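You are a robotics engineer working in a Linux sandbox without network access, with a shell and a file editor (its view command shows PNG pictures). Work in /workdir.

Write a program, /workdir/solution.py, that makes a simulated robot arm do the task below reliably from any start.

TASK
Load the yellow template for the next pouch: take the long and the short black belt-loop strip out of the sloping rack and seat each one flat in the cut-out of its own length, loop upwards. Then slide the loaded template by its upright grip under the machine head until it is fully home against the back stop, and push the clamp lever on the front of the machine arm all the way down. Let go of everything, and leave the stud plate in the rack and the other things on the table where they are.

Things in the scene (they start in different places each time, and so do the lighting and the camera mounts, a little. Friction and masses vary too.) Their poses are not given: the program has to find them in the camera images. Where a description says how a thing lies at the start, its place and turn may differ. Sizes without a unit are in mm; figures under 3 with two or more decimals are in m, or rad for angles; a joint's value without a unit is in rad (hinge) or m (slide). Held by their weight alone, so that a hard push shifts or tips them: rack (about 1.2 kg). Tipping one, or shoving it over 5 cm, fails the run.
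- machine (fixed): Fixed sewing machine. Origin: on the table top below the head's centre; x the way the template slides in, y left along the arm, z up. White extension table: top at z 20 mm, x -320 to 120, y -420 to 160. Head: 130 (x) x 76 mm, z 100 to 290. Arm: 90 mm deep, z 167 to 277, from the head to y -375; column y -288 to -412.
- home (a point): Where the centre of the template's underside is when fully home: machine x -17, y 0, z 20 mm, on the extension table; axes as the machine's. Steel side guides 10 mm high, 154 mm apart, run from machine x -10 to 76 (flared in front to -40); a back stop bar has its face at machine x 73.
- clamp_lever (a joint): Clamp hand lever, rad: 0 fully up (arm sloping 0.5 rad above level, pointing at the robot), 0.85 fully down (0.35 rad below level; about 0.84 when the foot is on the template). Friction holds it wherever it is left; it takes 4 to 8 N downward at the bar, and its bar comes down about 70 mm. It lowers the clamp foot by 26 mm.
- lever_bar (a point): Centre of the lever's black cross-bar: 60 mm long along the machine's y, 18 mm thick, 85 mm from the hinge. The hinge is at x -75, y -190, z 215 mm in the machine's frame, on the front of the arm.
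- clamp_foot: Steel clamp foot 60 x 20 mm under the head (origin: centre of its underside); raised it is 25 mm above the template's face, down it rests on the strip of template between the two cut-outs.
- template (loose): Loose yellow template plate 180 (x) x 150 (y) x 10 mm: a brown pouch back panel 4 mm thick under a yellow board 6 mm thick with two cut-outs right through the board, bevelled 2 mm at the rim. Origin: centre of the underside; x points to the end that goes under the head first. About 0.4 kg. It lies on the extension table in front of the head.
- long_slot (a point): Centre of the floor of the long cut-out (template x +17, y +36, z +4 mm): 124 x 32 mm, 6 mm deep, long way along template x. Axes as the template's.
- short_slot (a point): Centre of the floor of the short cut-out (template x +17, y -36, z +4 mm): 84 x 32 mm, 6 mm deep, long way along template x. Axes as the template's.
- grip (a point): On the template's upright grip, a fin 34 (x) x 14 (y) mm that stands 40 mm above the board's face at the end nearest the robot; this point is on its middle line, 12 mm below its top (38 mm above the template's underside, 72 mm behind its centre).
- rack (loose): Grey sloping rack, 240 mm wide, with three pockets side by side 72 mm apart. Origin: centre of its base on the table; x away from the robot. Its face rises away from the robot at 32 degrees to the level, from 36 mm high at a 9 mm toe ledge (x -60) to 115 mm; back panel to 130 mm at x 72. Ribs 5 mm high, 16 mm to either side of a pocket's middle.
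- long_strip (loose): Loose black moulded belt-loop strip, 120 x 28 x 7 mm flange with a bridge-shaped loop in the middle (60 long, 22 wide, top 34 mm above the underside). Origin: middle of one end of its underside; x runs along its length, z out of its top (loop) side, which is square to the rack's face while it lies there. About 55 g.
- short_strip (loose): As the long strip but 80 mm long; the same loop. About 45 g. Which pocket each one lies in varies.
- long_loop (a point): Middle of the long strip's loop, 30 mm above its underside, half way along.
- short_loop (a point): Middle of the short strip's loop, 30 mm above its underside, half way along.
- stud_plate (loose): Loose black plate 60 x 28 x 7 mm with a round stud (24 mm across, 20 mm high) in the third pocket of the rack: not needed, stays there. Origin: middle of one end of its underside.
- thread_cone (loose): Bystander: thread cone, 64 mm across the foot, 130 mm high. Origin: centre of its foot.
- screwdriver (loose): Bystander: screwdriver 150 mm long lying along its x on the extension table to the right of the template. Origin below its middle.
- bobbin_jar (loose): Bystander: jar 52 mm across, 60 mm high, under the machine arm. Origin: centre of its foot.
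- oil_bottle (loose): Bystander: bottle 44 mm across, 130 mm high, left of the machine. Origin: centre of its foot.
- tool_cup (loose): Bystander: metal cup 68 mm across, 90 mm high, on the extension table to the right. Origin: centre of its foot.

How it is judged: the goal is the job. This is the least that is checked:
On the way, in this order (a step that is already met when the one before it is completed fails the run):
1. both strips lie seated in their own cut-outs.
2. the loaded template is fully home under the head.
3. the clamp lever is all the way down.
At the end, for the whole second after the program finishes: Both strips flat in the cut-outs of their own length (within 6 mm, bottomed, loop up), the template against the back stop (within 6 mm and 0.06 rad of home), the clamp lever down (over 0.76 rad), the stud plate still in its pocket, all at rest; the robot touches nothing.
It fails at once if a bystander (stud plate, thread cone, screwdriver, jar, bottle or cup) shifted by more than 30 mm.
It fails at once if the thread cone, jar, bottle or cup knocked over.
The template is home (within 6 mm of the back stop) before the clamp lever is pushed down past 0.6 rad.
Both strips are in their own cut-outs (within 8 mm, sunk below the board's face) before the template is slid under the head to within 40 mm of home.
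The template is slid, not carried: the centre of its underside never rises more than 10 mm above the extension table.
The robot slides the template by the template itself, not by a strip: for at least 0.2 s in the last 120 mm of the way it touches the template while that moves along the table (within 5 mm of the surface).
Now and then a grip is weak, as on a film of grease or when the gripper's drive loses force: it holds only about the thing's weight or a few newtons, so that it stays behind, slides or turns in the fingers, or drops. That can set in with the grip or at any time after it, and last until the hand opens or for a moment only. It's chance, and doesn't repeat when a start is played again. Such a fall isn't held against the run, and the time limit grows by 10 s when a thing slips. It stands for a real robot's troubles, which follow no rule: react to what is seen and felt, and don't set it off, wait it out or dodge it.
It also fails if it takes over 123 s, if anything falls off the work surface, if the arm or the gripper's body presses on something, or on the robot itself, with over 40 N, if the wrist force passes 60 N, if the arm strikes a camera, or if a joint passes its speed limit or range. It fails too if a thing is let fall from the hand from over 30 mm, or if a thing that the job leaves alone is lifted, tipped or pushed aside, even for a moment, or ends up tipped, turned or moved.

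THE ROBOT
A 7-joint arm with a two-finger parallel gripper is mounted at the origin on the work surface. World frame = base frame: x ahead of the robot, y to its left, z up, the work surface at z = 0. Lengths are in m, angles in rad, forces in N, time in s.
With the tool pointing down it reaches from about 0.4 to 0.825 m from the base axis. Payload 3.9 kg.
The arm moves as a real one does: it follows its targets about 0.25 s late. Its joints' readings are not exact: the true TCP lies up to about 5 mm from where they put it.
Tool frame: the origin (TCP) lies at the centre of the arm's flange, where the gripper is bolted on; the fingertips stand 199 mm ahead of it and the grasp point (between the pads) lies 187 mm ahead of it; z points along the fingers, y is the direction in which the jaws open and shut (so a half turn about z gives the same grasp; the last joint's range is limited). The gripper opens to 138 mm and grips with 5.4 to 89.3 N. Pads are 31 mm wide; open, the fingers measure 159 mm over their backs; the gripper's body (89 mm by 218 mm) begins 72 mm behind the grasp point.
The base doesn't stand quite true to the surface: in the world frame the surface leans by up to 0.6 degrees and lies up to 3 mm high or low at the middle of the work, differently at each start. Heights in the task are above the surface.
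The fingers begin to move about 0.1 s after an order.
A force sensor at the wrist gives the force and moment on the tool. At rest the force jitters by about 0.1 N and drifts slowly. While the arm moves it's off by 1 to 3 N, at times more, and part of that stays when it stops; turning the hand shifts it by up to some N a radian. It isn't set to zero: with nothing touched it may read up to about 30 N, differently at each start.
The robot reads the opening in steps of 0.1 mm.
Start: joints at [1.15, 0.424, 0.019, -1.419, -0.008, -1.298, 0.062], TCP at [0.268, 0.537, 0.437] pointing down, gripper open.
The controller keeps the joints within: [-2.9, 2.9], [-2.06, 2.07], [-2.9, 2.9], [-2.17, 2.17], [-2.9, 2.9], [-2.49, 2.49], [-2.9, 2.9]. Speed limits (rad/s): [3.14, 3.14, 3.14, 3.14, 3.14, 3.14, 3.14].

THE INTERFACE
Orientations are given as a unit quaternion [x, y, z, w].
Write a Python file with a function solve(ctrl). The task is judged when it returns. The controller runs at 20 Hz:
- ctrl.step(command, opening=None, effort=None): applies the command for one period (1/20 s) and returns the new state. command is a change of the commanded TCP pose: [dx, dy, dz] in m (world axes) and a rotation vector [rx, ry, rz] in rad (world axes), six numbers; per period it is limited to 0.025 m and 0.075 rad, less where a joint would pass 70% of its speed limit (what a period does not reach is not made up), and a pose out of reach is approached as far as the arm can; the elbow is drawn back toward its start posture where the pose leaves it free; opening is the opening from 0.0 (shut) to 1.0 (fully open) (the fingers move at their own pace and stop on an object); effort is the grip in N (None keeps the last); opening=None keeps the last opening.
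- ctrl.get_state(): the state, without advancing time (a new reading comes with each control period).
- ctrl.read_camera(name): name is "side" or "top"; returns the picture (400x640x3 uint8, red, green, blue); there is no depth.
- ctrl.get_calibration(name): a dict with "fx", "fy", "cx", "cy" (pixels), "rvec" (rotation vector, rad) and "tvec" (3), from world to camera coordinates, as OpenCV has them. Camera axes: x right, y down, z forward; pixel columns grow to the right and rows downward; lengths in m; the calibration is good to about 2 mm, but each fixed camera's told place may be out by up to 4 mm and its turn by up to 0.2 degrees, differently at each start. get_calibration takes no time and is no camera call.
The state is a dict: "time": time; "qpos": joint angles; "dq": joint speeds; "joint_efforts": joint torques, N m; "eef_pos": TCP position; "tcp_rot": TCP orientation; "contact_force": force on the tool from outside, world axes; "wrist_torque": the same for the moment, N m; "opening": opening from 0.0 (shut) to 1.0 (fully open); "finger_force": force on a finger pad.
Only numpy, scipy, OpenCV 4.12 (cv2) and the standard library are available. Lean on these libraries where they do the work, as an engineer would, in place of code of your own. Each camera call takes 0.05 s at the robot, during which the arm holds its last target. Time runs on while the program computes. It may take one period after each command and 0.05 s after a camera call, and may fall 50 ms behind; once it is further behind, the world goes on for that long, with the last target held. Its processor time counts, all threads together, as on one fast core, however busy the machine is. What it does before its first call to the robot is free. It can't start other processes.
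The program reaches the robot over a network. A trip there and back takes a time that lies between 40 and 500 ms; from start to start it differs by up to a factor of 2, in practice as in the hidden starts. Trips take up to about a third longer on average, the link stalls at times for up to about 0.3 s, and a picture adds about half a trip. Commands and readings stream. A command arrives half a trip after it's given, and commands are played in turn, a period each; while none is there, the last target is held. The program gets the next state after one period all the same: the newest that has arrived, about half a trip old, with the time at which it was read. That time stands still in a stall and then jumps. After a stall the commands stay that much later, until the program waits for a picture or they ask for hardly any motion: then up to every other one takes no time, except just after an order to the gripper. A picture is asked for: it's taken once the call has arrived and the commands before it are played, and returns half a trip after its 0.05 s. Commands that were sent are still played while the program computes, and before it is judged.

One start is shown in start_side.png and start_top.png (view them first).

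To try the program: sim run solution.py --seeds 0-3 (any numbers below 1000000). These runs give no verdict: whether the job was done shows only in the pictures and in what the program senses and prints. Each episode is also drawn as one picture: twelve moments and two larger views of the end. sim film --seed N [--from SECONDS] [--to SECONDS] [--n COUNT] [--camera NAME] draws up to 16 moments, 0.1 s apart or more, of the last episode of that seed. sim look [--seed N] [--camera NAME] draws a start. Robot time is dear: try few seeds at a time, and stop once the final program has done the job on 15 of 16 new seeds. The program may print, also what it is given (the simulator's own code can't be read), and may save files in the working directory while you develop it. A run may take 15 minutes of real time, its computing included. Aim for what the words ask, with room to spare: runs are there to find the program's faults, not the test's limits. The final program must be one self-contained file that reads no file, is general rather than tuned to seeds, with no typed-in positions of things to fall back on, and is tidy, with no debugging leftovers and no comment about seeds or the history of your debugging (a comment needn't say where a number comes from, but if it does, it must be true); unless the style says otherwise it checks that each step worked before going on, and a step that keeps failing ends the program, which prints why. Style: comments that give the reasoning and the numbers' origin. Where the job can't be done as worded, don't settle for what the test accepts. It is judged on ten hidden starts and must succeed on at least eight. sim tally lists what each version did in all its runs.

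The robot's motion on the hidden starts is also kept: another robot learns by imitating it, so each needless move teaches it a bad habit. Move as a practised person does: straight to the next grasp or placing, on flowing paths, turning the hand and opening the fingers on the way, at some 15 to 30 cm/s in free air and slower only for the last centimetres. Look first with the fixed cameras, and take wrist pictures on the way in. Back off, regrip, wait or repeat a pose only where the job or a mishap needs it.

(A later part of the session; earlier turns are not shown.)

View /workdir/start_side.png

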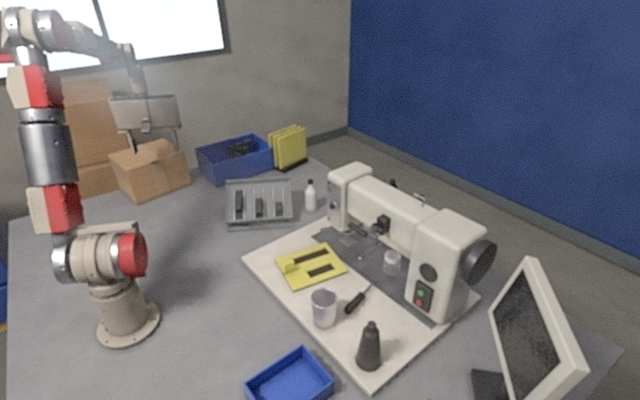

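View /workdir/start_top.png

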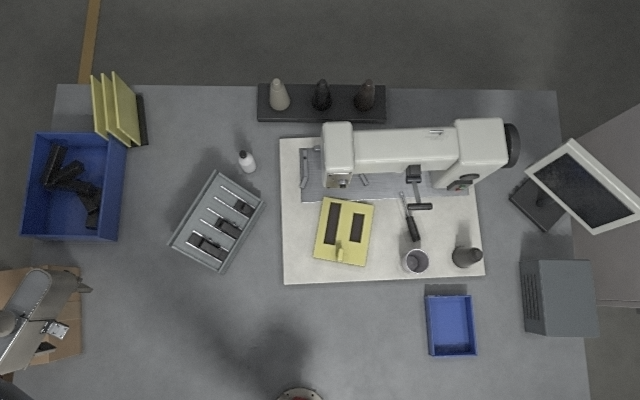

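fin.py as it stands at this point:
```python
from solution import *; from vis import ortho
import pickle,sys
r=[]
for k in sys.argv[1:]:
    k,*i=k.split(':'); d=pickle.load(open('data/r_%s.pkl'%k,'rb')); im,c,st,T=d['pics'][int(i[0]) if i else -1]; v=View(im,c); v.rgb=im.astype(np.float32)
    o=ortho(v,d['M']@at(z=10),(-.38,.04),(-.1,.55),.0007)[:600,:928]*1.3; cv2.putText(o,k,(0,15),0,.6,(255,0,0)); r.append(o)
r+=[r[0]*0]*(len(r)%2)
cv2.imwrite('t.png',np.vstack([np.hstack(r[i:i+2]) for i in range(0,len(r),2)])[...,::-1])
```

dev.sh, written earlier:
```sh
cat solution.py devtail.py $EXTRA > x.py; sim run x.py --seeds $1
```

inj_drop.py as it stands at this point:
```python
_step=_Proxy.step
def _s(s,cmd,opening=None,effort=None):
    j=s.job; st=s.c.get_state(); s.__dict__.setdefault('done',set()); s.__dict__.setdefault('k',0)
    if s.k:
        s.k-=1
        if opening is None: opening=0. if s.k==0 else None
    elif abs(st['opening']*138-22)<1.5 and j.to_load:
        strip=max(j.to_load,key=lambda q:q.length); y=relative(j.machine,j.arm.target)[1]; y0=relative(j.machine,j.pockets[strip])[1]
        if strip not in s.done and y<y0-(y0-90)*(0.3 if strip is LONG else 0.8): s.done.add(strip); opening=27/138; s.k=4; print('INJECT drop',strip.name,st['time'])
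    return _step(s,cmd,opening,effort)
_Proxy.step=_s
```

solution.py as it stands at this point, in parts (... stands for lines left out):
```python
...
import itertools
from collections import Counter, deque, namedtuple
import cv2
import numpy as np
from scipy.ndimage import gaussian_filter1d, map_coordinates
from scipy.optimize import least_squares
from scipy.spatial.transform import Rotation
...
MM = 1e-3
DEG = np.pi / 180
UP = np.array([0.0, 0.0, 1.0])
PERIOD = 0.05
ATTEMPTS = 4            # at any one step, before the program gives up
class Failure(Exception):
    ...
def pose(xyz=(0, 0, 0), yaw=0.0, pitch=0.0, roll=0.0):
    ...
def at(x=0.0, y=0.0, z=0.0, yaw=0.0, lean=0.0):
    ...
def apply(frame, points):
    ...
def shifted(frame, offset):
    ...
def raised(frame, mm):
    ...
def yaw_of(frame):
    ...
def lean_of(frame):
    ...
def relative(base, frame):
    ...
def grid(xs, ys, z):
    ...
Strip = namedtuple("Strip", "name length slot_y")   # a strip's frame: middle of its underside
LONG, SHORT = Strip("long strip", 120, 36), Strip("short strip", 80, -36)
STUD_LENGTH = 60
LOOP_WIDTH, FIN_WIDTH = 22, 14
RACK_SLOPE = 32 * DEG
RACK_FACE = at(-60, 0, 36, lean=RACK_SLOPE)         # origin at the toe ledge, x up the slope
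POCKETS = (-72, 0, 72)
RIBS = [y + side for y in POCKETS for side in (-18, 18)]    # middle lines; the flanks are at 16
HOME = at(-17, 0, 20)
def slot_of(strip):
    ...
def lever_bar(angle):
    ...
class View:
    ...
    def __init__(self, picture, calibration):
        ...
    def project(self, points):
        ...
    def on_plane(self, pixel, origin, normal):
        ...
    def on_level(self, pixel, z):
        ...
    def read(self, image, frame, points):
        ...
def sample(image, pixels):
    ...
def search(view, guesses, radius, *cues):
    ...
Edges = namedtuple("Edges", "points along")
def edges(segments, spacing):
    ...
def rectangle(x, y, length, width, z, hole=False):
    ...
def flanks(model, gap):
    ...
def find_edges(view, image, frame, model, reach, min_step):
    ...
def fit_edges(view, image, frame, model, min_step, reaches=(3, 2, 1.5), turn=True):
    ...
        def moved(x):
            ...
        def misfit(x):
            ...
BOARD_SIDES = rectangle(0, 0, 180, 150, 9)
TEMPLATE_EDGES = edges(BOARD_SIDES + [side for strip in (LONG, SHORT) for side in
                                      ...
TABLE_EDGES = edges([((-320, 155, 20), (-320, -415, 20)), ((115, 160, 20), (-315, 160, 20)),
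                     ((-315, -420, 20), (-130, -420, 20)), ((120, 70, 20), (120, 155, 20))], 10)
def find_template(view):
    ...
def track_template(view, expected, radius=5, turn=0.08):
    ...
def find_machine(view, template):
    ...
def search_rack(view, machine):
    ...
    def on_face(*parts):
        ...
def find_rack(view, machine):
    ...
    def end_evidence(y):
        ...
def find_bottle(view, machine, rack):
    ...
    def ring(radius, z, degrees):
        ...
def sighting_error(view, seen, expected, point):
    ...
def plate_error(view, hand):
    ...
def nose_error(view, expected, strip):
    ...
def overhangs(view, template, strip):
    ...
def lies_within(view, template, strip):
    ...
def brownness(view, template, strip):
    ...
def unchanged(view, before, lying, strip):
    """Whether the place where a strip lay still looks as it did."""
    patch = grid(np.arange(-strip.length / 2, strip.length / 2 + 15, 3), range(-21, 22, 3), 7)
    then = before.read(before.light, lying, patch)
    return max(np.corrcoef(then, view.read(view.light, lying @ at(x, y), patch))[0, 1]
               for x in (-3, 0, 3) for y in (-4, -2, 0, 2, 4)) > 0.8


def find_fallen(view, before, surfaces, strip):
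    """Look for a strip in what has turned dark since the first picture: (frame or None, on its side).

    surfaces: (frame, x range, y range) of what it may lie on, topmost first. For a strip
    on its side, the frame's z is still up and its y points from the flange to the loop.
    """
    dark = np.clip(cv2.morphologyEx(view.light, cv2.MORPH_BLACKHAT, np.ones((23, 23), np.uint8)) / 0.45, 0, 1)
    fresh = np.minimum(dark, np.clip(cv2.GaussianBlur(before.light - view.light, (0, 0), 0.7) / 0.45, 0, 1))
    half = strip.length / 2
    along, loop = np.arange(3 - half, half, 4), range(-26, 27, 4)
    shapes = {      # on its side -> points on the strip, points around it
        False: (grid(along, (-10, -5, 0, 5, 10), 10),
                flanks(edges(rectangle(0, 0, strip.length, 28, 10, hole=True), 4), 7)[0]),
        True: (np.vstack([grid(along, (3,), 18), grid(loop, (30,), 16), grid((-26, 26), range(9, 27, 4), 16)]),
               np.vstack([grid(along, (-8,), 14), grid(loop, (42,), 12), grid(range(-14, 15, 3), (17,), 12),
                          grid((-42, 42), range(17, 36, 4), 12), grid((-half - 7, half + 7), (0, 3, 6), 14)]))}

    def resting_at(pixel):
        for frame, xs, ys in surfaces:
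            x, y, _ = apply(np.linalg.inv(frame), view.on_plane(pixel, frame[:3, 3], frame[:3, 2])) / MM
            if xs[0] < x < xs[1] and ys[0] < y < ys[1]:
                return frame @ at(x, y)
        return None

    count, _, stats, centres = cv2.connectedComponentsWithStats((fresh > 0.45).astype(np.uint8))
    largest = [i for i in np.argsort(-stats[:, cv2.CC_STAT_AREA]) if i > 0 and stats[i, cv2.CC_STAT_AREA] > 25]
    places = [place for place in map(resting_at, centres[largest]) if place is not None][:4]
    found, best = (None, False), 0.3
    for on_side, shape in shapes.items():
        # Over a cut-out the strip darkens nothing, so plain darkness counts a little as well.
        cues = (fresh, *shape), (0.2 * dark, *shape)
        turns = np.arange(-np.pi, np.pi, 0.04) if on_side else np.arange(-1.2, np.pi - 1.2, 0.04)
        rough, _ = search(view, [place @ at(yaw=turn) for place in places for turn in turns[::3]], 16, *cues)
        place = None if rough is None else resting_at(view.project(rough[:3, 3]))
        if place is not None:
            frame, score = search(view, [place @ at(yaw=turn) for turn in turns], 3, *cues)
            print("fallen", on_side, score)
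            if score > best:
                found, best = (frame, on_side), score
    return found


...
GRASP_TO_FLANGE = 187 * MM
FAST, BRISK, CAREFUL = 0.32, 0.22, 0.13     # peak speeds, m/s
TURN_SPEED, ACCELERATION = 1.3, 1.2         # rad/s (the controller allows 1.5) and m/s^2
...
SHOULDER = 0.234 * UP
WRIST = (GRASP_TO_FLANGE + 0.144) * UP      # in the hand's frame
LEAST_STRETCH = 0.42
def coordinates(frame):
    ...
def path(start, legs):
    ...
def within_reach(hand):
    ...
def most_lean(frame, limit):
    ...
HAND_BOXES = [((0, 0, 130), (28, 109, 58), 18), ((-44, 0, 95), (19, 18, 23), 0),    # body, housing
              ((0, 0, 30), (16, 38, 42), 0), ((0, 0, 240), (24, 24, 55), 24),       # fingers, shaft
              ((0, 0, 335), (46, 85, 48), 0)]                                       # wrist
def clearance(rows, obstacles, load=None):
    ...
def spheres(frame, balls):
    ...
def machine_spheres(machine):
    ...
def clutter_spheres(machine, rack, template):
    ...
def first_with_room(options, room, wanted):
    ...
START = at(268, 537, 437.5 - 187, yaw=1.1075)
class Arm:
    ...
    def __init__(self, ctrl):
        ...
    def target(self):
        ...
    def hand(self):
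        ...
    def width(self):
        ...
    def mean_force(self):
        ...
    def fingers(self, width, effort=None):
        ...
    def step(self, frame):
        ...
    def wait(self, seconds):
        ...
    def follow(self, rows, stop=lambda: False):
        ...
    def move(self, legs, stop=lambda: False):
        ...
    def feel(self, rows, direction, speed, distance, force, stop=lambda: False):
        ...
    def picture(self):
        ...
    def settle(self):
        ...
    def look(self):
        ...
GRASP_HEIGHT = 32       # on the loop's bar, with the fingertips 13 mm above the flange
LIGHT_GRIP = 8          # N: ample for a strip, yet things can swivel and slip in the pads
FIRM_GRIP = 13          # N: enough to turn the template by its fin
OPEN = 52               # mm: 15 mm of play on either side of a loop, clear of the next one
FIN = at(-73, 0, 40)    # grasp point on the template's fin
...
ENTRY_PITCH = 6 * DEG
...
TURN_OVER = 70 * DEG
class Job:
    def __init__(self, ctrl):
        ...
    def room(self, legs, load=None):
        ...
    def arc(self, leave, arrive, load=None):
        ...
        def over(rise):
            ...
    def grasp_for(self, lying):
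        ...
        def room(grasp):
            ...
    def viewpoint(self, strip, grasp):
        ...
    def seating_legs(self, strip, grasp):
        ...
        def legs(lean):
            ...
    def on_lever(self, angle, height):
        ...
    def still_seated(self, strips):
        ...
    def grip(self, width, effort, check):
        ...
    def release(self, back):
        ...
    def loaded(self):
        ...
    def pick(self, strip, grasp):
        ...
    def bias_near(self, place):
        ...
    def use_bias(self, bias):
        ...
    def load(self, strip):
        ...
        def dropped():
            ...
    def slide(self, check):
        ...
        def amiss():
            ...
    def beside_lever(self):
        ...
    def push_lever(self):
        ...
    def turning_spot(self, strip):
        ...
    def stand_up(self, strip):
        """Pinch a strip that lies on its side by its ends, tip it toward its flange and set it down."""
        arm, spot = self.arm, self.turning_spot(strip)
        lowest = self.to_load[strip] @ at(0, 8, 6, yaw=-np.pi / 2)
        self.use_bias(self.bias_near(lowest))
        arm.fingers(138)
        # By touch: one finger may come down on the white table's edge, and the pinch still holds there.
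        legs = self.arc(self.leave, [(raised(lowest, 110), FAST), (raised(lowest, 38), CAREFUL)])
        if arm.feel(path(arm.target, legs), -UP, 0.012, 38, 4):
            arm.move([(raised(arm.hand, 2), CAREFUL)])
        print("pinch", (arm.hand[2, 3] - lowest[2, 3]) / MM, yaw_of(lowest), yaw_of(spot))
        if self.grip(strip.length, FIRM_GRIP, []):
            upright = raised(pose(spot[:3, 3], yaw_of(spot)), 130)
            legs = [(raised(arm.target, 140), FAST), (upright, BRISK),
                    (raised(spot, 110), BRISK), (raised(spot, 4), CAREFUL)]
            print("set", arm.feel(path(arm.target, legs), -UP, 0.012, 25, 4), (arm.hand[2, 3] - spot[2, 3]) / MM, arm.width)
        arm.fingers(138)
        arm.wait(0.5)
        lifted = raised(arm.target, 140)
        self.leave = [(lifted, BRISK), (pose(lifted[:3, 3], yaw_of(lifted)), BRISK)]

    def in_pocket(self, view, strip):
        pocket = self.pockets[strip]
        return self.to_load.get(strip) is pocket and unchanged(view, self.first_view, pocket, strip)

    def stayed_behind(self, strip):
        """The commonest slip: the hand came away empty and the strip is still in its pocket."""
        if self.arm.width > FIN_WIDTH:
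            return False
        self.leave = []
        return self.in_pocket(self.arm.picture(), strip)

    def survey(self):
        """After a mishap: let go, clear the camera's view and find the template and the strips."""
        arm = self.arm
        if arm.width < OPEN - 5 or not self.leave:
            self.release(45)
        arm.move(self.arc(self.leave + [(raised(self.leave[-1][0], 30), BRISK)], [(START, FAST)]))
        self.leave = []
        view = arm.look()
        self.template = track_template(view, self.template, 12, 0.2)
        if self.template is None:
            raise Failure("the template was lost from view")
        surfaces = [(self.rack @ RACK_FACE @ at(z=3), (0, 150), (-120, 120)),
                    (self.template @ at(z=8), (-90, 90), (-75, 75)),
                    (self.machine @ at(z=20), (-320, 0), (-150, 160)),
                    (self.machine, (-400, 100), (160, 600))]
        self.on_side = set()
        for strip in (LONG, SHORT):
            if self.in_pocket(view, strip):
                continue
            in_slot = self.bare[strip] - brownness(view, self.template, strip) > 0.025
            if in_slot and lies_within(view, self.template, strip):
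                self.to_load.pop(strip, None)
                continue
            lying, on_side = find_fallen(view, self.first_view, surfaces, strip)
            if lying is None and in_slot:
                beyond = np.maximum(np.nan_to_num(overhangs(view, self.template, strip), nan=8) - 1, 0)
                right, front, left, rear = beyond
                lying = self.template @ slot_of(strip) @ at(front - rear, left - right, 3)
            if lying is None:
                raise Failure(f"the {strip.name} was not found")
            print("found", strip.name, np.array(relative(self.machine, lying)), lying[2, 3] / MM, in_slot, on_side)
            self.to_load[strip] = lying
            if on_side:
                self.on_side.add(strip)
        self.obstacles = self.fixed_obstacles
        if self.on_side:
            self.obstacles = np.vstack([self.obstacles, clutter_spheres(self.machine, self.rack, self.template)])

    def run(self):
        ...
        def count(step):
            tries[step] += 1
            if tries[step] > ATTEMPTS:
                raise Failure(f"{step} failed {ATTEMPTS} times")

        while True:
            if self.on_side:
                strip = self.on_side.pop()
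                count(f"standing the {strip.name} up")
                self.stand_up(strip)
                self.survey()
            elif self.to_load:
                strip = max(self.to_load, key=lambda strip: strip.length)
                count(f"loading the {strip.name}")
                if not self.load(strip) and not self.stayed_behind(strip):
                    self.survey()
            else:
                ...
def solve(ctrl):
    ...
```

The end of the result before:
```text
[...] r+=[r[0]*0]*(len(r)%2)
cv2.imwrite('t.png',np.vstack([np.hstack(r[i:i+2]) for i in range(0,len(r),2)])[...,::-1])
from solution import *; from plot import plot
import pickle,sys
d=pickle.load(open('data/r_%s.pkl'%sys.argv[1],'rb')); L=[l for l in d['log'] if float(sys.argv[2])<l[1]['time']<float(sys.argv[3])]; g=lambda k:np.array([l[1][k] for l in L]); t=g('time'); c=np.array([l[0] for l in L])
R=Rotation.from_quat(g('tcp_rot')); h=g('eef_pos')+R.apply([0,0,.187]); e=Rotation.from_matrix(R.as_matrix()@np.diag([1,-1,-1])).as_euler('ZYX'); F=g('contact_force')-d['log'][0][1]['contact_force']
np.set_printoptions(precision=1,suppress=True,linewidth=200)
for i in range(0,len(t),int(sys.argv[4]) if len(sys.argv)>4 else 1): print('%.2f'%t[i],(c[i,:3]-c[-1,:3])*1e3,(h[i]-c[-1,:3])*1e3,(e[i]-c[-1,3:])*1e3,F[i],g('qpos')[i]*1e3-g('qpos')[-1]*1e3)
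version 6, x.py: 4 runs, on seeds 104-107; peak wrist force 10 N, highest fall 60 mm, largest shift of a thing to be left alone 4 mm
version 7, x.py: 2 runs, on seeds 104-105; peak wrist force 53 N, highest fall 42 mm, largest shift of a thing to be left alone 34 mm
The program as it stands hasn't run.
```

```bash
cd /workdir && python3 - <<'E' 2>&1 | grep -v WARN
from solution import *
import pickle
np.set_printoptions(precision=2,suppress=True,linewidth=200)
d=pickle.load(open('data/r_97326.pkl','rb')); L=d['log']
prev=None
for i,(c,st,b) in enumerate(L):
    R=Rotation.from_euler('ZYX',c[3:]); 
    if prev is not None: dr=(R*prev.inv()).magnitude()
    else: dr=0
    prev=R
    if 15<st['time']<42 and i%6==0:
        Rm=Rotation.from_quat(st['tcp_rot']); h=st['eef_pos']+Rm.apply([0,0,.187])
        print('%.1f'%st['time'],(c[:3]*1e3).round(),((h-c[:3])*1e3).round(),c[3:],'%.3f'%dr,np.array(st['qpos']),round(st['opening']*138),(st['contact_force']-L[0][1]['contact_force']).round())
E
python3 fin.py 97326:2 97326:3 97326:4 97326:5
```

View /workdir/t.png

```text
15.2 [373. 371. 177.] [-82. 121.  55.] [1.98 0.   0.  ] 0.065 [ 1.13  0.39 -0.05 -1.53  0.02 -1.22 -0.25] 138 [-0.  1.  0.]
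15.5 [419. 305. 146.] [-91. 135.  61.] [2.34 0.   0.  ] 0.054 [ 1.01  0.36 -0.02 -1.63  0.01 -1.14 -0.63] 138 [-1.  1. -0.]
15.8 [451. 259. 125.] [-74. 113.  52.] [2.58 0.   0.  ] 0.031 [ 0.84  0.35  0.   -1.73 -0.   -1.05 -1.14] 138 [-2. -2.  1.]
16.1 [464. 241.  97.] [-42.  65.  54.] [2.68 0.   0.  ] 0.007 [ 0.67  0.35  0.03 -1.8  -0.01 -0.98 -1.63] 138 [-1. -1. -2.]
16.4 [465. 239.  59.] [-10.  15.  69.] [2.69 0.   0.  ] 0.000 [ 0.54  0.38  0.05 -1.82 -0.03 -0.93 -1.97] 138 [-1. -1. -1.]
16.7 [465. 239.  43.] [ 1. -0. 56.] [2.69 0.   0.  ] 0.000 [ 0.5   0.42  0.05 -1.85 -0.03 -0.86 -2.1 ] 138 [-1.  0. -1.]
17.0 [465. 239.  39.] [ 1. -0. 21.] [2.69 0.   0.  ] 0.000 [ 0.5   0.48  0.05 -1.88 -0.03 -0.79 -2.12] 138 [-1.  0. -0.]
17.3 [465. 239.  36.] [2. 2. 9.] [2.69 0.   0.  ] 0.000 [ 0.52  0.5   0.03 -1.89 -0.02 -0.74 -2.13] 138 [-1. -0.  1.]
17.6 [465. 239.  32.] [-1.  3.  7.] [2.69 0.   0.  ] 0.000 [ 0.53  0.51  0.02 -1.89 -0.02 -0.74 -2.14] 138 [-1.  0.  1.]
17.8 [465. 239.  28.] [-0.  1.  8.] [2.69 0.   0.  ] 0.000 [ 0.53  0.52  0.02 -1.89 -0.01 -0.73 -2.14] 138 [-1.  0.  1.]
18.2 [465. 240.  38.] [ 0. -0. -2.] [2.69 0.   0.  ] 0.001 [ 0.53  0.52  0.01 -1.89 -0.01 -0.73 -2.14] 138 [-1.  4. 27.]
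18.5 [465. 240.  38.] [ 0. -0. -3.] [2.69 0.   0.  ] 0.000 [ 0.54  0.52  0.   -1.89 -0.01 -0.73 -2.14] 138 [-4.  5. 43.]
18.8 [465. 240.  38.] [-3. -6. -3.] [2.69 0.   0.  ] 0.000 [ 0.54  0.52 -0.01 -1.89 -0.01 -0.74 -2.15] 123 [-6. -4. 24.]
19.1 [465. 240.  38.] [-3. -9. -3.] [2.69 0.   0.  ] 0.000 [ 0.54  0.52 -0.01 -1.89 -0.   -0.74 -2.16] 55 [-0. -2. 17.]
19.4 [465. 240.  38.] [-2. -5. -3.] [2.69 0.   0.  ] 0.000 [ 0.55  0.52 -0.01 -1.89  0.   -0.74 -2.16] 56 [ 1.  2. 18.]
19.7 [465. 240.  52.] [  1.   2. -16.] [2.69 0.   0.  ] 0.000 [ 0.55  0.52 -0.02 -1.88  0.01 -0.73 -2.16] 128 [4. 2. 5.]
20.0 [465. 240. 108.] [  1.   3. -72.] [2.69 0.   0.  ] 0.000 [ 0.56  0.53 -0.02 -1.88  0.01 -0.73 -2.16] 138 [3. 4. 6.]
20.3 [465. 240. 164.] [  -3.   -5. -112.] [2.69 0.   0.  ] 0.000 [ 0.55  0.5  -0.02 -1.87  0.02 -0.78 -2.16] 138 [-0. -2. -1.]
20.6 [465. 240. 178.] [  1.  -4. -69.] [2.69 0.   0.  ] 0.000 [ 0.55  0.42 -0.03 -1.82  0.02 -0.9  -2.16] 138 [ 0. -2. -1.]
20.9 [461. 245. 208.] [  4.  -8. -50.] [2.66 0.   0.  ] 0.011 [ 0.56  0.36 -0.03 -1.76  0.02 -1.02 -2.16] 138 [-2. -0. -0.]
21.2 [442. 273. 212.] [ 22. -34. -34.] [2.51 0.   0.  ] 0.036 [ 0.56  0.34 -0.03 -1.73  0.01 -1.07 -2.16] 138 [-1. -0. -1.]
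21.5 [403. 328. 221.] [ 57. -83. -16.] [2.21 0.   0.  ] 0.058 [ 0.58  0.32 -0.03 -1.7   0.01 -1.12 -2.1 ] 138 [-0. -1.  1.]
21.8 [354. 398. 231.] [  85. -123.  -18.] [1.83 0.   0.  ] 0.065 [ 0.66  0.31 -0.05 -1.69  0.01 -1.14 -1.87] 138 [ 0. -1. -1.]
22.1 [308. 465. 241.] [  94. -134.  -19.] [1.47 0.   0.  ] 0.055 [ 0.8   0.31 -0.06 -1.67  0.02 -1.16 -1.45] 138 [-0. -0.  0.]
22.4 [275. 512. 248.] [  79. -111.  -12.] [1.22 0.   0.  ] 0.032 [ 0.97  0.32 -0.08 -1.62  0.02 -1.2  -0.93] 138 [-2. -0. -1.]
22.7 [262. 531. 250.] [ 49. -71.  -6.] [1.12 0.   0.  ] 0.007 [ 1.1   0.36 -0.09 -1.55  0.03 -1.24 -0.51] 138 [ 0. -0.  1.]
23.0 [261. 532. 251.] [ 11. -20.   1.] [1.11 0.   0.  ] 0.000 [ 1.21  0.4  -0.1  -1.46  0.04 -1.27 -0.13] 138 [-1.  1.  1.]
23.3 [261. 532. 251.] [ 1. -5.  3.] [1.11 0.   0.  ] 0.000 [ 1.23  0.42 -0.1  -1.43  0.04 -1.29 -0.02] 138 [-0.  0.  1.]
24.7 [261. 532. 250.] [ 0.  1. -1.] [1.11 0.   0.  ] 0.000 [ 1.22  0.43 -0.07 -1.42  0.03 -1.29  0.04] 138 [ 0. -0. -0.]
25.0 [268. 524. 247.] [-6.  9.  4.] [1.07 0.   0.  ] 0.014 [ 1.22  0.43 -0.07 -1.42  0.03 -1.29  0.04] 138 [-0. -0. -0.]
25.3 [294. 490. 231.] [-32.  41.  19.] [0.9 0.  0. ] 0.038 [ 1.21  0.42 -0.07 -1.43  0.03 -1.29  0.04] 138 [-1. -0.  0.]
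25.6 [339. 431. 203.] [-70.  90.  42.] [0.6 0.  0. ] 0.055 [ 1.2   0.42 -0.07 -1.45  0.03 -1.27  0.07] 138 [-1.  0. -0.]
25.9 [393. 360. 170.] [-95. 125.  58.] [0.25 0.   0.  ] 0.058 [ 1.16  0.4  -0.12 -1.52  0.05 -1.22  0.16] 138 [ 0.  1. -1.]
26.2 [441. 298. 140.] [-98. 129.  61.] [-0.06  0.    0.  ] 0.045 [ 1.1   0.4  -0.2  -1.61  0.08 -1.14  0.3 ] 138 [-1. -0.  0.]
26.5 [471. 259. 119.] [-75. 100.  53.] [-0.25  0.    0.  ] 0.022 [ 1.    0.41 -0.27 -1.68  0.13 -1.06  0.44] 138 [ 1. -1. -0.]
26.8 [481. 247.  87.] [-37.  50.  58.] [-0.31  0.    0.  ] 0.003 [ 0.88  0.46 -0.32 -1.7   0.17 -1.    0.56] 138 [ 2. -1. -0.]
27.1 [481. 246.  52.] [-9. 12. 68.] [-0.31  0.    0.  ] 0.000 [ 0.8   0.5  -0.34 -1.71  0.19 -0.96  0.64] 138 [ 0. -1. -1.]
27.4 [481. 246.  42.] [-1.  1. 43.] [-0.31  0.    0.  ] 0.000 [ 0.76  0.54 -0.31 -1.74  0.2  -0.89  0.66] 138 [ 1. -1. -0.]
27.7 [481. 246.  39.] [-1.  1. 15.] [-0.31  0.    0.  ] 0.000 [ 0.73  0.58 -0.27 -1.77  0.21 -0.82  0.67] 138 [ 1. -0. -0.]
28.0 [481. 246.  35.] [-0.  0.  8.] [-0.31  0.    0.  ] 0.000 [ 0.71  0.59 -0.25 -1.78  0.19 -0.79  0.68] 138 [ 1. -1. -0.]
28.3 [481. 246.  31.] [-0. -0.  7.] [-0.31  0.    0.  ] 0.000 [ 0.69  0.59 -0.23 -1.79  0.18 -0.78  0.69] 138 [ 1. -1.  0.]
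28.6 [481. 246.  28.] [-0. -0.  8.] [-0.31  0.    0.  ] 0.000 [ 0.68  0.59 -0.21 -1.8   0.16 -0.77  0.7 ] 138 [ 1. -0.  5.]
28.9 [481. 246.  37.] [-1.  0. -3.] [-0.31  0.   -0.  ] 0.000 [ 0.68  0.59 -0.19 -1.8   0.14 -0.77  0.72] 138 [ 0. -1. 23.]
29.2 [481. 246.  37.] [-1.  0. -3.] [-0.31  0.   -0.  ] 0.000 [ 0.67  0.59 -0.18 -1.8   0.13 -0.77  0.73] 138 [-4.  1. 42.]
29.5 [481. 246.  37.] [ -3. -13.  -4.] [-0.31  0.   -0.  ] 0.000 [ 0.65  0.58 -0.18 -1.81  0.12 -0.79  0.74] 111 [-9. -7. 18.]
29.8 [481. 246.  74.] [ -2. -13. -40.] [-0.31  0.   -0.  ] 0.001 [ 0.64  0.58 -0.16 -1.81  0.11 -0.78  0.75] 109 [-4. -6. 11.]
30.1 [479. 247. 159.] [   0.  -12. -125.] [-0.27  0.   -0.  ] 0.011 [ 0.63  0.58 -0.15 -1.81  0.1  -0.78  0.75] 109 [ 1. -5. -2.]
30.4 [474. 249. 176.] [   1.   -4. -105.] [-0.15  0.   -0.  ] 0.026 [ 0.64  0.52 -0.14 -1.79  0.09 -0.85  0.76] 109 [ 2. -2. -2.]
30.7 [466. 252. 175.] [  8.  -2. -25.] [ 0.05  0.   -0.  ] 0.041 [ 0.64  0.42 -0.13 -1.71  0.06 -1.02  0.74] 109 [ 2. -2.  0.]
31.0 [453. 257. 173.] [18. -7. -1.] [ 0.35  0.   -0.  ] 0.054 [ 0.62  0.38 -0.09 -1.7   0.04 -1.07  0.65] 109 [ 0. -1. -1.]
31.3 [438. 262. 170.] [26. -8.  5.] [ 0.7  0.  -0. ] 0.062 [ 0.6   0.36 -0.05 -1.72  0.02 -1.06  0.47] 109 [ 1. -1. -1.]
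31.6 [422. 268. 167.] [30. -9.  6.] [ 1.09  0.   -0.  ] 0.065 [ 0.58  0.34  0.01 -1.75 -0.   -1.05  0.22] 109 [ 1.  1. -2.]
31.9 [406. 274. 164.] [ 31. -10.   6.] [ 1.47  0.   -0.  ] 0.061 [ 0.56  0.32  0.07 -1.79 -0.02 -1.03 -0.09] 109 [ 1.  1. -2.]
32.2 [392. 279. 162.] [29. -9.  6.] [ 1.81  0.   -0.  ] 0.052 [ 0.54  0.3   0.12 -1.83 -0.04 -1.02 -0.43] 109 [ 0.  2. -2.]
32.5 [381. 283. 160.] [25. -7.  5.] [ 2.07  0.   -0.  ] 0.039 [ 0.53  0.28  0.17 -1.87 -0.05 -1.   -0.77] 109 [-0.  1. -0.]
32.8 [374. 286. 158.] [19. -5.  5.] [ 2.25  0.04 -0.  ] 0.029 [ 0.53  0.26  0.2  -1.89 -0.06 -0.99 -1.04] 109 [-1.  1. -1.]
33.1 [370. 288. 154.] [12. -3.  7.] [ 2.34  0.26 -0.  ] 0.050 [ 0.53  0.25  0.22 -1.92 -0.06 -0.98 -1.3 ] 109 [-0. -1. -1.]
33.4 [369. 288. 148.] [ 8. -5. 10.] [ 2.36  0.62 -0.  ] 0.065 [ 0.58  0.25  0.21 -1.94 -0.13 -0.97 -1.38] 109 [-2.  1. -0.]
33.7 [369. 288. 138.] [ 5. -5. 18.] [2.36 0.98 0.  ] 0.052 [ 0.78  0.26  0.16 -1.99 -0.39 -0.99 -1.15] 109 [-1.  0. -1.]
34.0 [369. 288. 110.] [-3.  4. 36.] [2.36 1.19 0.  ] 0.021 [ 1.04  0.38  0.11 -2.02 -0.7  -1.12 -0.78] 109 [-3.  2. -2.]
34.3 [369. 288.  72.] [-3.  3. 61.] [2.36 1.22 0.  ] 0.000 [ 1.22  0.57  0.04 -2.02 -0.87 -1.27 -0.51] 109 [-2.  0. -2.]
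34.6 [369. 288.  42.] [-4.  4. 62.] [2.36 1.22 0.  ] 0.000 [ 1.32  0.75 -0.02 -2.01 -0.94 -1.35 -0.36] 109 [-1.  1. -2.]
34.9 [369. 288.  31.] [-3.  3. 38.] [2.36 1.22 0.  ] 0.000 [ 1.36  0.86 -0.05 -1.99 -0.95 -1.34 -0.29] 109 [-1.  0. -3.]
35.2 [369. 288.  28.] [-1.  1. 15.] [2.36 1.22 0.  ] 0.000 [ 1.37  0.92 -0.07 -1.98 -0.96 -1.3  -0.25] 109 [-2. -0. -3.]
35.5 [369. 288.  24.] [0. 0. 7.] [2.36 1.22 0.  ] 0.000 [ 1.39  0.95 -0.1  -1.97 -0.95 -1.28 -0.24] 109 [-2. -0. -3.]
35.8 [369. 288.  21.] [-0.  0.  7.] [2.36 1.22 0.  ] 0.000 [ 1.4   0.96 -0.11 -1.96 -0.94 -1.27 -0.25] 109 [-2.  0. -3.]
36.1 [369. 288.  17.] [-0. -0.  7.] [2.36 1.22 0.  ] 0.000 [ 1.41  0.97 -0.13 -1.96 -0.93 -1.25 -0.25] 109 [-1.  0. -2.]
36.4 [369. 288.  13.] [-0. -1.  8.] [2.36 1.22 0.  ] 0.000 [ 1.43  0.98 -0.15 -1.96 -0.92 -1.24 -0.25] 91 [-3.  0.  3.]
36.7 [369. 288.  10.] [ 1.  1. 12.] [2.36 1.22 0.  ] 0.000 [ 1.44  0.99 -0.16 -1.95 -0.92 -1.24 -0.26] 50 [-6.  5. 10.]
37.0 [369. 288.   7.] [ 1.  1. 14.] [2.36 1.22 0.  ] 0.000 [ 1.45  1.   -0.17 -1.95 -0.91 -1.24 -0.26] 50 [-10.   7.  16.]
37.3 [369. 288.   7.] [ 1.  1. 14.] [2.36 1.22 0.  ] 0.000 [ 1.46  1.01 -0.19 -1.94 -0.91 -1.23 -0.26] 50 [-15.   9.  24.]
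37.6 [369. 288.   7.] [ 1.  1. 14.] [2.36 1.22 0.  ] 0.000 [ 1.47  1.02 -0.2  -1.94 -0.9  -1.23 -0.27] 50 [-18.  10.  27.]
37.9 [369. 288.   7.] [ 2.  2. 14.] [2.36 1.22 0.  ] 0.000 [ 1.48  1.02 -0.21 -1.94 -0.9  -1.22 -0.27] 54 [-10.  11.  27.]
38.2 [369. 288.  22.] [14. 12.  0.] [2.36 1.22 0.  ] 0.001 [ 1.48  1.03 -0.23 -1.92 -0.91 -1.2  -0.29] 131 [10. 15. 17.]
38.5 [369. 288.  78.] [ 15.  13. -56.] [2.36 1.14 0.  ] 0.026 [ 1.48  1.03 -0.24 -1.92 -0.91 -1.2  -0.29] 138 [12. 14. 16.]
38.8 [369. 288. 133.] [   8.    5. -110.] [ 2.36  0.87 -0.  ] 0.056 [ 1.48  1.   -0.24 -1.93 -0.88 -1.18 -0.31] 138 [ 3.  2. -5.]
39.1 [369. 288. 147.] [ -0.   5. -70.] [2.36 0.49 0.  ] 0.064 [ 1.47  0.83 -0.24 -1.97 -0.84 -1.18 -0.43] 138 [-1. -0. -1.]
39.4 [369. 288. 147.] [  2.   1. -20.] [2.36 0.16 0.  ] 0.044 [ 1.37  0.57 -0.22 -1.98 -0.73 -1.11 -0.67] 138 [-1.  2. -1.]
39.7 [369. 288. 147.] [ -2.  -8. -10.] [2.36 0.01 0.  ] 0.012 [ 1.18  0.39 -0.17 -1.98 -0.5  -0.99 -1.02] 138 [-1.  0.  0.]
40.0 [366. 294. 178.] [  2. -16. -38.] [2.33 0.   0.  ] 0.014 [ 0.92  0.31 -0.1  -1.94 -0.17 -0.93 -1.42] 138 [-1. -0. -1.]
40.3 [350. 332. 190.] [ 21. -53. -45.] [2.14 0.   0.  ] 0.046 [ 0.8   0.29 -0.07 -1.91 -0.01 -0.95 -1.61] 138 [ 1. -1. -2.]
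40.6 [320. 400. 211.] [  47. -107.  -38.] [1.78 0.   0.  ] 0.064 [ 0.8   0.26 -0.06 -1.87  0.01 -1.01 -1.58] 138 [-0. -1. -0.]
40.9 [288. 473. 233.] [  60. -138.  -40.] [1.41 0.   0.  ] 0.056 [ 0.89  0.26 -0.06 -1.81  0.02 -1.07 -1.3 ] 138 [0. 0. 1.]
41.2 [267. 520. 247.] [  51. -117.  -32.] [1.17 0.   0.  ] 0.027 [ 1.02  0.3  -0.07 -1.7   0.03 -1.14 -0.82] 138 [-0.  1. -2.]
41.5 [261. 532. 250.] [ 24. -60. -16.] [1.11 0.   0.  ] 0.001 [ 1.15  0.36 -0.08 -1.57  0.03 -1.22 -0.36] 138 [-0.  0.  1.]
41.8 [261. 532. 251.] [  1. -12.  -2.] [1.11 0.   0.  ] 0.000 [ 1.22  0.41 -0.09 -1.46  0.04 -1.27 -0.06] 138 [-0.  1.  1.]
[ WARN:0@0.673] global loadsave.cpp:1063 imwrite_ Unsupported depth image for selected encoder is fallbacked to CV_8U.
```

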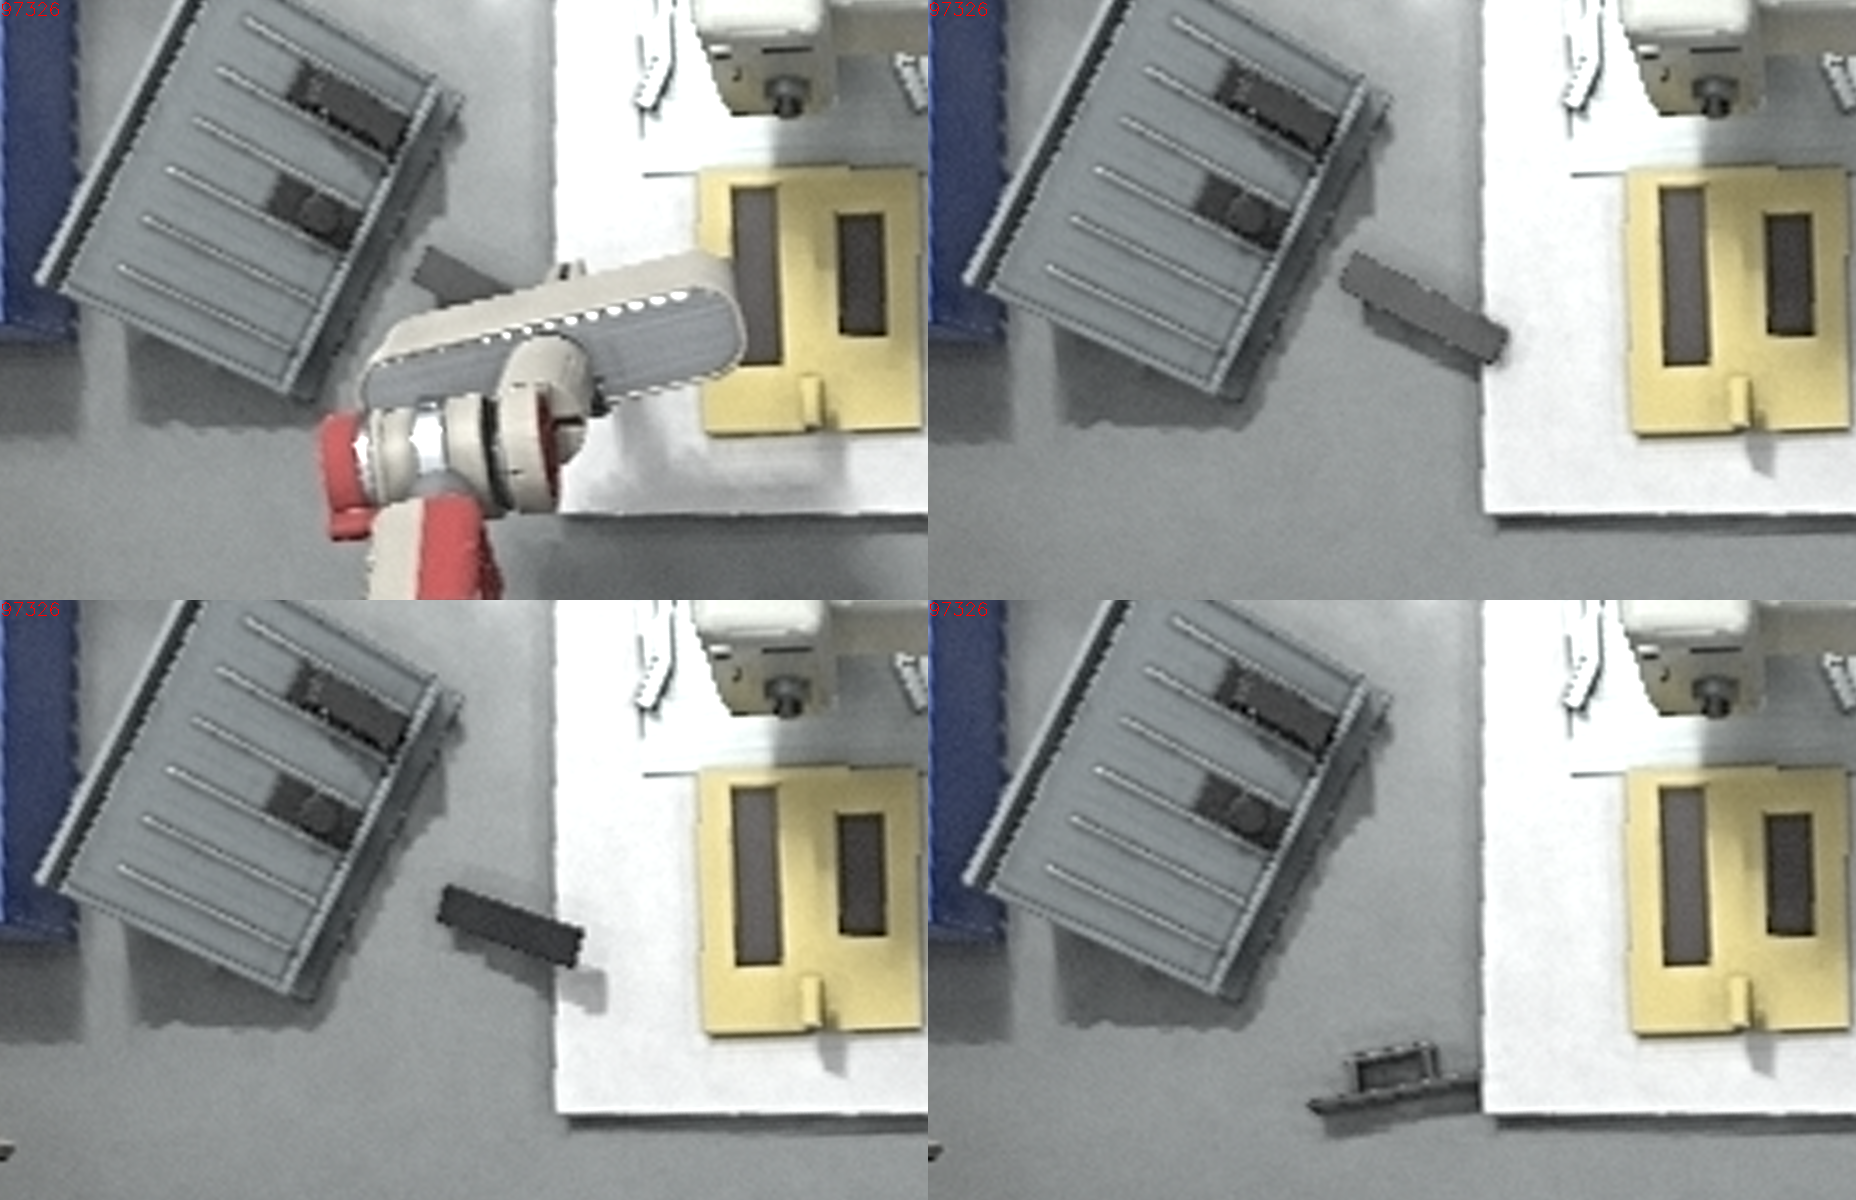

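```bash
cd /workdir && python3 - <<'E'
s=open('solution.py').read()
def rep(a,b):
    global s
    assert s.count(a)==1,(s.count(a),a); s=s.replace(a,b)
rep('''        legs = self.arc(self.leave, [(raised(lowest, 110), FAST), (raised(lowest, 38), CAREFUL)])
        if arm.feel(path(arm.target, legs), -UP, 0.012, 38, 4):
            arm.move([(raised(arm.hand, 2), CAREFUL)])
''','''        legs = self.arc(self.leave, [(raised(lowest, 110), FAST), (raised(lowest, 36), CAREFUL)])
        if arm.feel(path(arm.target, legs), -UP, 0.006, 22, 3):
            arm.move([(raised(arm.target, (arm.hand - arm.target)[2, 3] / MM + 2), CAREFUL)])
        else:
            arm.move([(raised(lowest, 13), CAREFUL)])
''')
rep('''            legs = [(raised(arm.target, 140), FAST), (upright, BRISK),
                    (raised(spot, 110), BRISK), (raised(spot, 4), CAREFUL)]
            print("set", arm.feel(path(arm.target, legs), -UP, 0.012, 25, 4), (arm.hand[2, 3] - spot[2, 3]) / MM, arm.width)
''','''            arm.move([(raised(arm.target, 140), FAST), (upright, BRISK), (raised(spot, 110), BRISK),
                      (raised(spot, 20), BRISK)])
            arm.settle()
            print("set", arm.feel(path(arm.target, [(raised(spot, 4), CAREFUL)]), -UP, 0.008, 20, 3), (arm.hand[2, 3] - spot[2, 3]) / MM, arm.width)
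''')
rep('''        else:
            arm.move([(raised(lowest, 13), CAREFUL)])
''','')
rep("-UP, 0.006, 22, 3)","-UP, 0.006, 24, 3)")
rep("def find_fallen(view, before, surfaces, strip):","def find_fallen(view, before, surfaces, strip, toppled):")
rep("    on its side, the frame's z is still up and its y points from the flange to the loop.\n","    on its side, the frame's z is still up and its y points from the flange to the loop.\n    toppled: the fingers have already found that it is not upright.\n")
rep('''    for on_side, shape in shapes.items():
''','''    for on_side in {True, toppled}:
        shape = shapes[on_side]
''')
a=s.index("    def in_pocket"); b=s.index("    def survey")
s=s[:a]+'''    def stayed_behind(self, strip):
        """The commonest slip: the hand came away empty and the strip is still in its pocket."""
        if self.arm.width > FIN_WIDTH or self.to_load[strip] is not self.pockets[strip]:
            return False
        self.leave = []
        return unchanged(self.arm.picture(), self.first_view, self.pockets[strip], strip)

'''+s[b:]
rep('''            if self.in_pocket(view, strip):
                continue
''','')
rep('''                self.to_load.pop(strip, None)
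                continue
''','''                self.to_load.pop(strip, None)
                continue
            if not in_slot and unchanged(view, self.first_view, self.pockets[strip], strip):
                self.to_load[strip] = self.pockets[strip]
                continue
''')
rep("surfaces, strip)\n            if lying is None and in_slot","surfaces, strip, strip is toppled)\n            if lying is None and in_slot")
rep("    def survey(self):","    def survey(self, toppled=None):")
rep('''not self.stayed_behind(strip):
                    self.survey()''','''not self.stayed_behind(strip):
                    too_wide = LOOP_WIDTH + 3 < self.arm.width < OPEN - 5   # that is not the loop
                    self.survey(toppled=strip if too_wide else None)''')
open('solution.py','w').write(s)
E
cat > inj_drop.py <<'E'
import os
_step=_Proxy.step
def _s(s,cmd,opening=None,effort=None):
    j=s.job; st=s.c.get_state(); s.__dict__.setdefault('done',False); s.__dict__.setdefault('k',0)
    strip=(LONG,SHORT)[round(s.pics[0][1]['tvec'][0]*1e5)%2]
    if s.k:
        s.k-=1
        if opening is None: opening=0. if s.k==0 else None
    elif not s.done and abs(st['opening']*138-22)<1.5 and j.to_load and max(j.to_load,key=lambda q:q.length) is strip and getattr(s,'far',False):
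        y=relative(j.machine,j.arm.target)[1]; y0=relative(j.machine,j.pockets[strip])[1]
        if y<y0-(y0-90)*FRAC: s.done=True; opening=27/138; s.k=4; print('INJECT drop',strip.name,st['time'])
    if np.linalg.norm((j.arm.hand-j.pockets[strip])[:3,3])<.04: s.far=True
    return _step(s,cmd,opening,effort)
_Proxy.step=_s
FRAC=0.85
E
sh dev.sh 110-112 2>&1 | grep -v -E "WARN"; sim tally | tail -2
```

```text
seed 110: ran (36.13 s, 0.38 s of it while the program computed)
  peaks (forces smoothed over 0.04 s; joint_speed as a share of its limit): {'wrist_N': 23.33, 'joint_speed': 0.39}
  printed:
    settle 15
    plate [5.11 3.74 0.  ]
    settle 13
    settle 14
    nose [ 3.42  1.8  -0.  ]
    lean 6 0 felt True 0.0 [-0.04 -0.44]
    moved [ 0.33  0.23 -0.  ] [1.37 0.58 0.68 1.21] [ 1.19  0.22 -0.26  0.67] [ 5.78 -0.26]
    settle 0
    settle 15
    nose [ 2.44 -2.85 -0.  ]
    lean 6 0 felt True -2.0 [ 0.36 -0.12]
    moved [ 0.48  0.08 -0.  ] [ 1.47 -0.06  0.63   nan] [2.02 0.17 0.62 2.06] [5.91 5.44]
    settle 1
    slide True [ 1.72 -2.34 -0.  ]
    home [-0.44 -0.44  0.01]
    lever True 1.0
    id 98329 t 34.0
seed 111: ran (32.02 s, 0.35 s of it while the program computed)
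  peaks (forces smoothed over 0.04 s; joint_speed as a share of its limit): {'wrist_N': 30.02, 'joint_speed': 0.39}
  printed:
    settle 9
    plate [-1.56  4.15  0.  ]
    settle 8
    settle 10
    nose [1.05 3.33 0.  ]
    lean 6 0 felt True 2.8 [ 0.05 -0.14]
    moved [ 0.19  0.34 -0.  ] [ 1.81 -0.07  0.62  1.45] [ 1.59 -0.05 -0.28  0.81] [ 6.46 -0.01]
    settle 0
    settle 10
    nose [0.32 0.11 0.  ]
    lean 0 0 felt True 3.2 [ 0.13 -0.02]
    moved [ 0.41 -0.23 -0.  ] [ 1.83 -0.12  1.1    nan] [1.76 0.89 0.52 1.45] [6.29 6.48]
    settle 2
    slide True [1.04 0.32 0.  ]
    home [-0.16 -0.59  0.  ]
    lever True 3.7
    id 97232 t 30.2
seed 112: ran (35.08 s, 0.39 s of it while the program computed)
  peaks (forces smoothed over 0.04 s; joint_speed as a share of its limit): {'wrist_N': 29.88, 'joint_speed': 0.6}
  printed:
    settle 11
    plate [-1.33  0.92 -0.  ]
    settle 10
    settle 12
    nose [5.97 2.12 0.  ]
    lean 6 0 felt True 0.7 [ 0.28 -0.3 ]
    moved [-0.22  1.99 -0.01] [0.7  1.2  1.39 0.63] [0.66 0.28 0.85 0.57] [6.47 0.79]
    settle 4
    settle 23
    nose [-3.61 -2.23  0.  ]
    lean 6 0 felt True -1.6 [ 1.03 -0.25]
    moved [ 0.16 -0.11  0.  ] [1.02 1.1  1.61  nan] [0.89 0.52 1.88 1.06] [6.27 4.04]
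    settle 1
    slide True [ 2.88 -1.08  0.  ]
    home [-0.75  2.3   0.01]
    lever True -0.7
    id 94356 t 33.1
seed 110 drawn, picture: /workdir/pics/film_25_110.png
seed 111 drawn, picture: /workdir/pics/film_25_111.png
seed 112 drawn, picture: /workdir/pics/film_25_112.png
3 run
version 8, x.py: 3 runs, on seeds 110-112; peak wrist force 30 N, highest fall 1 mm, largest shift of a thing to be left alone 9 mm
The program as it stands hasn't run.
```

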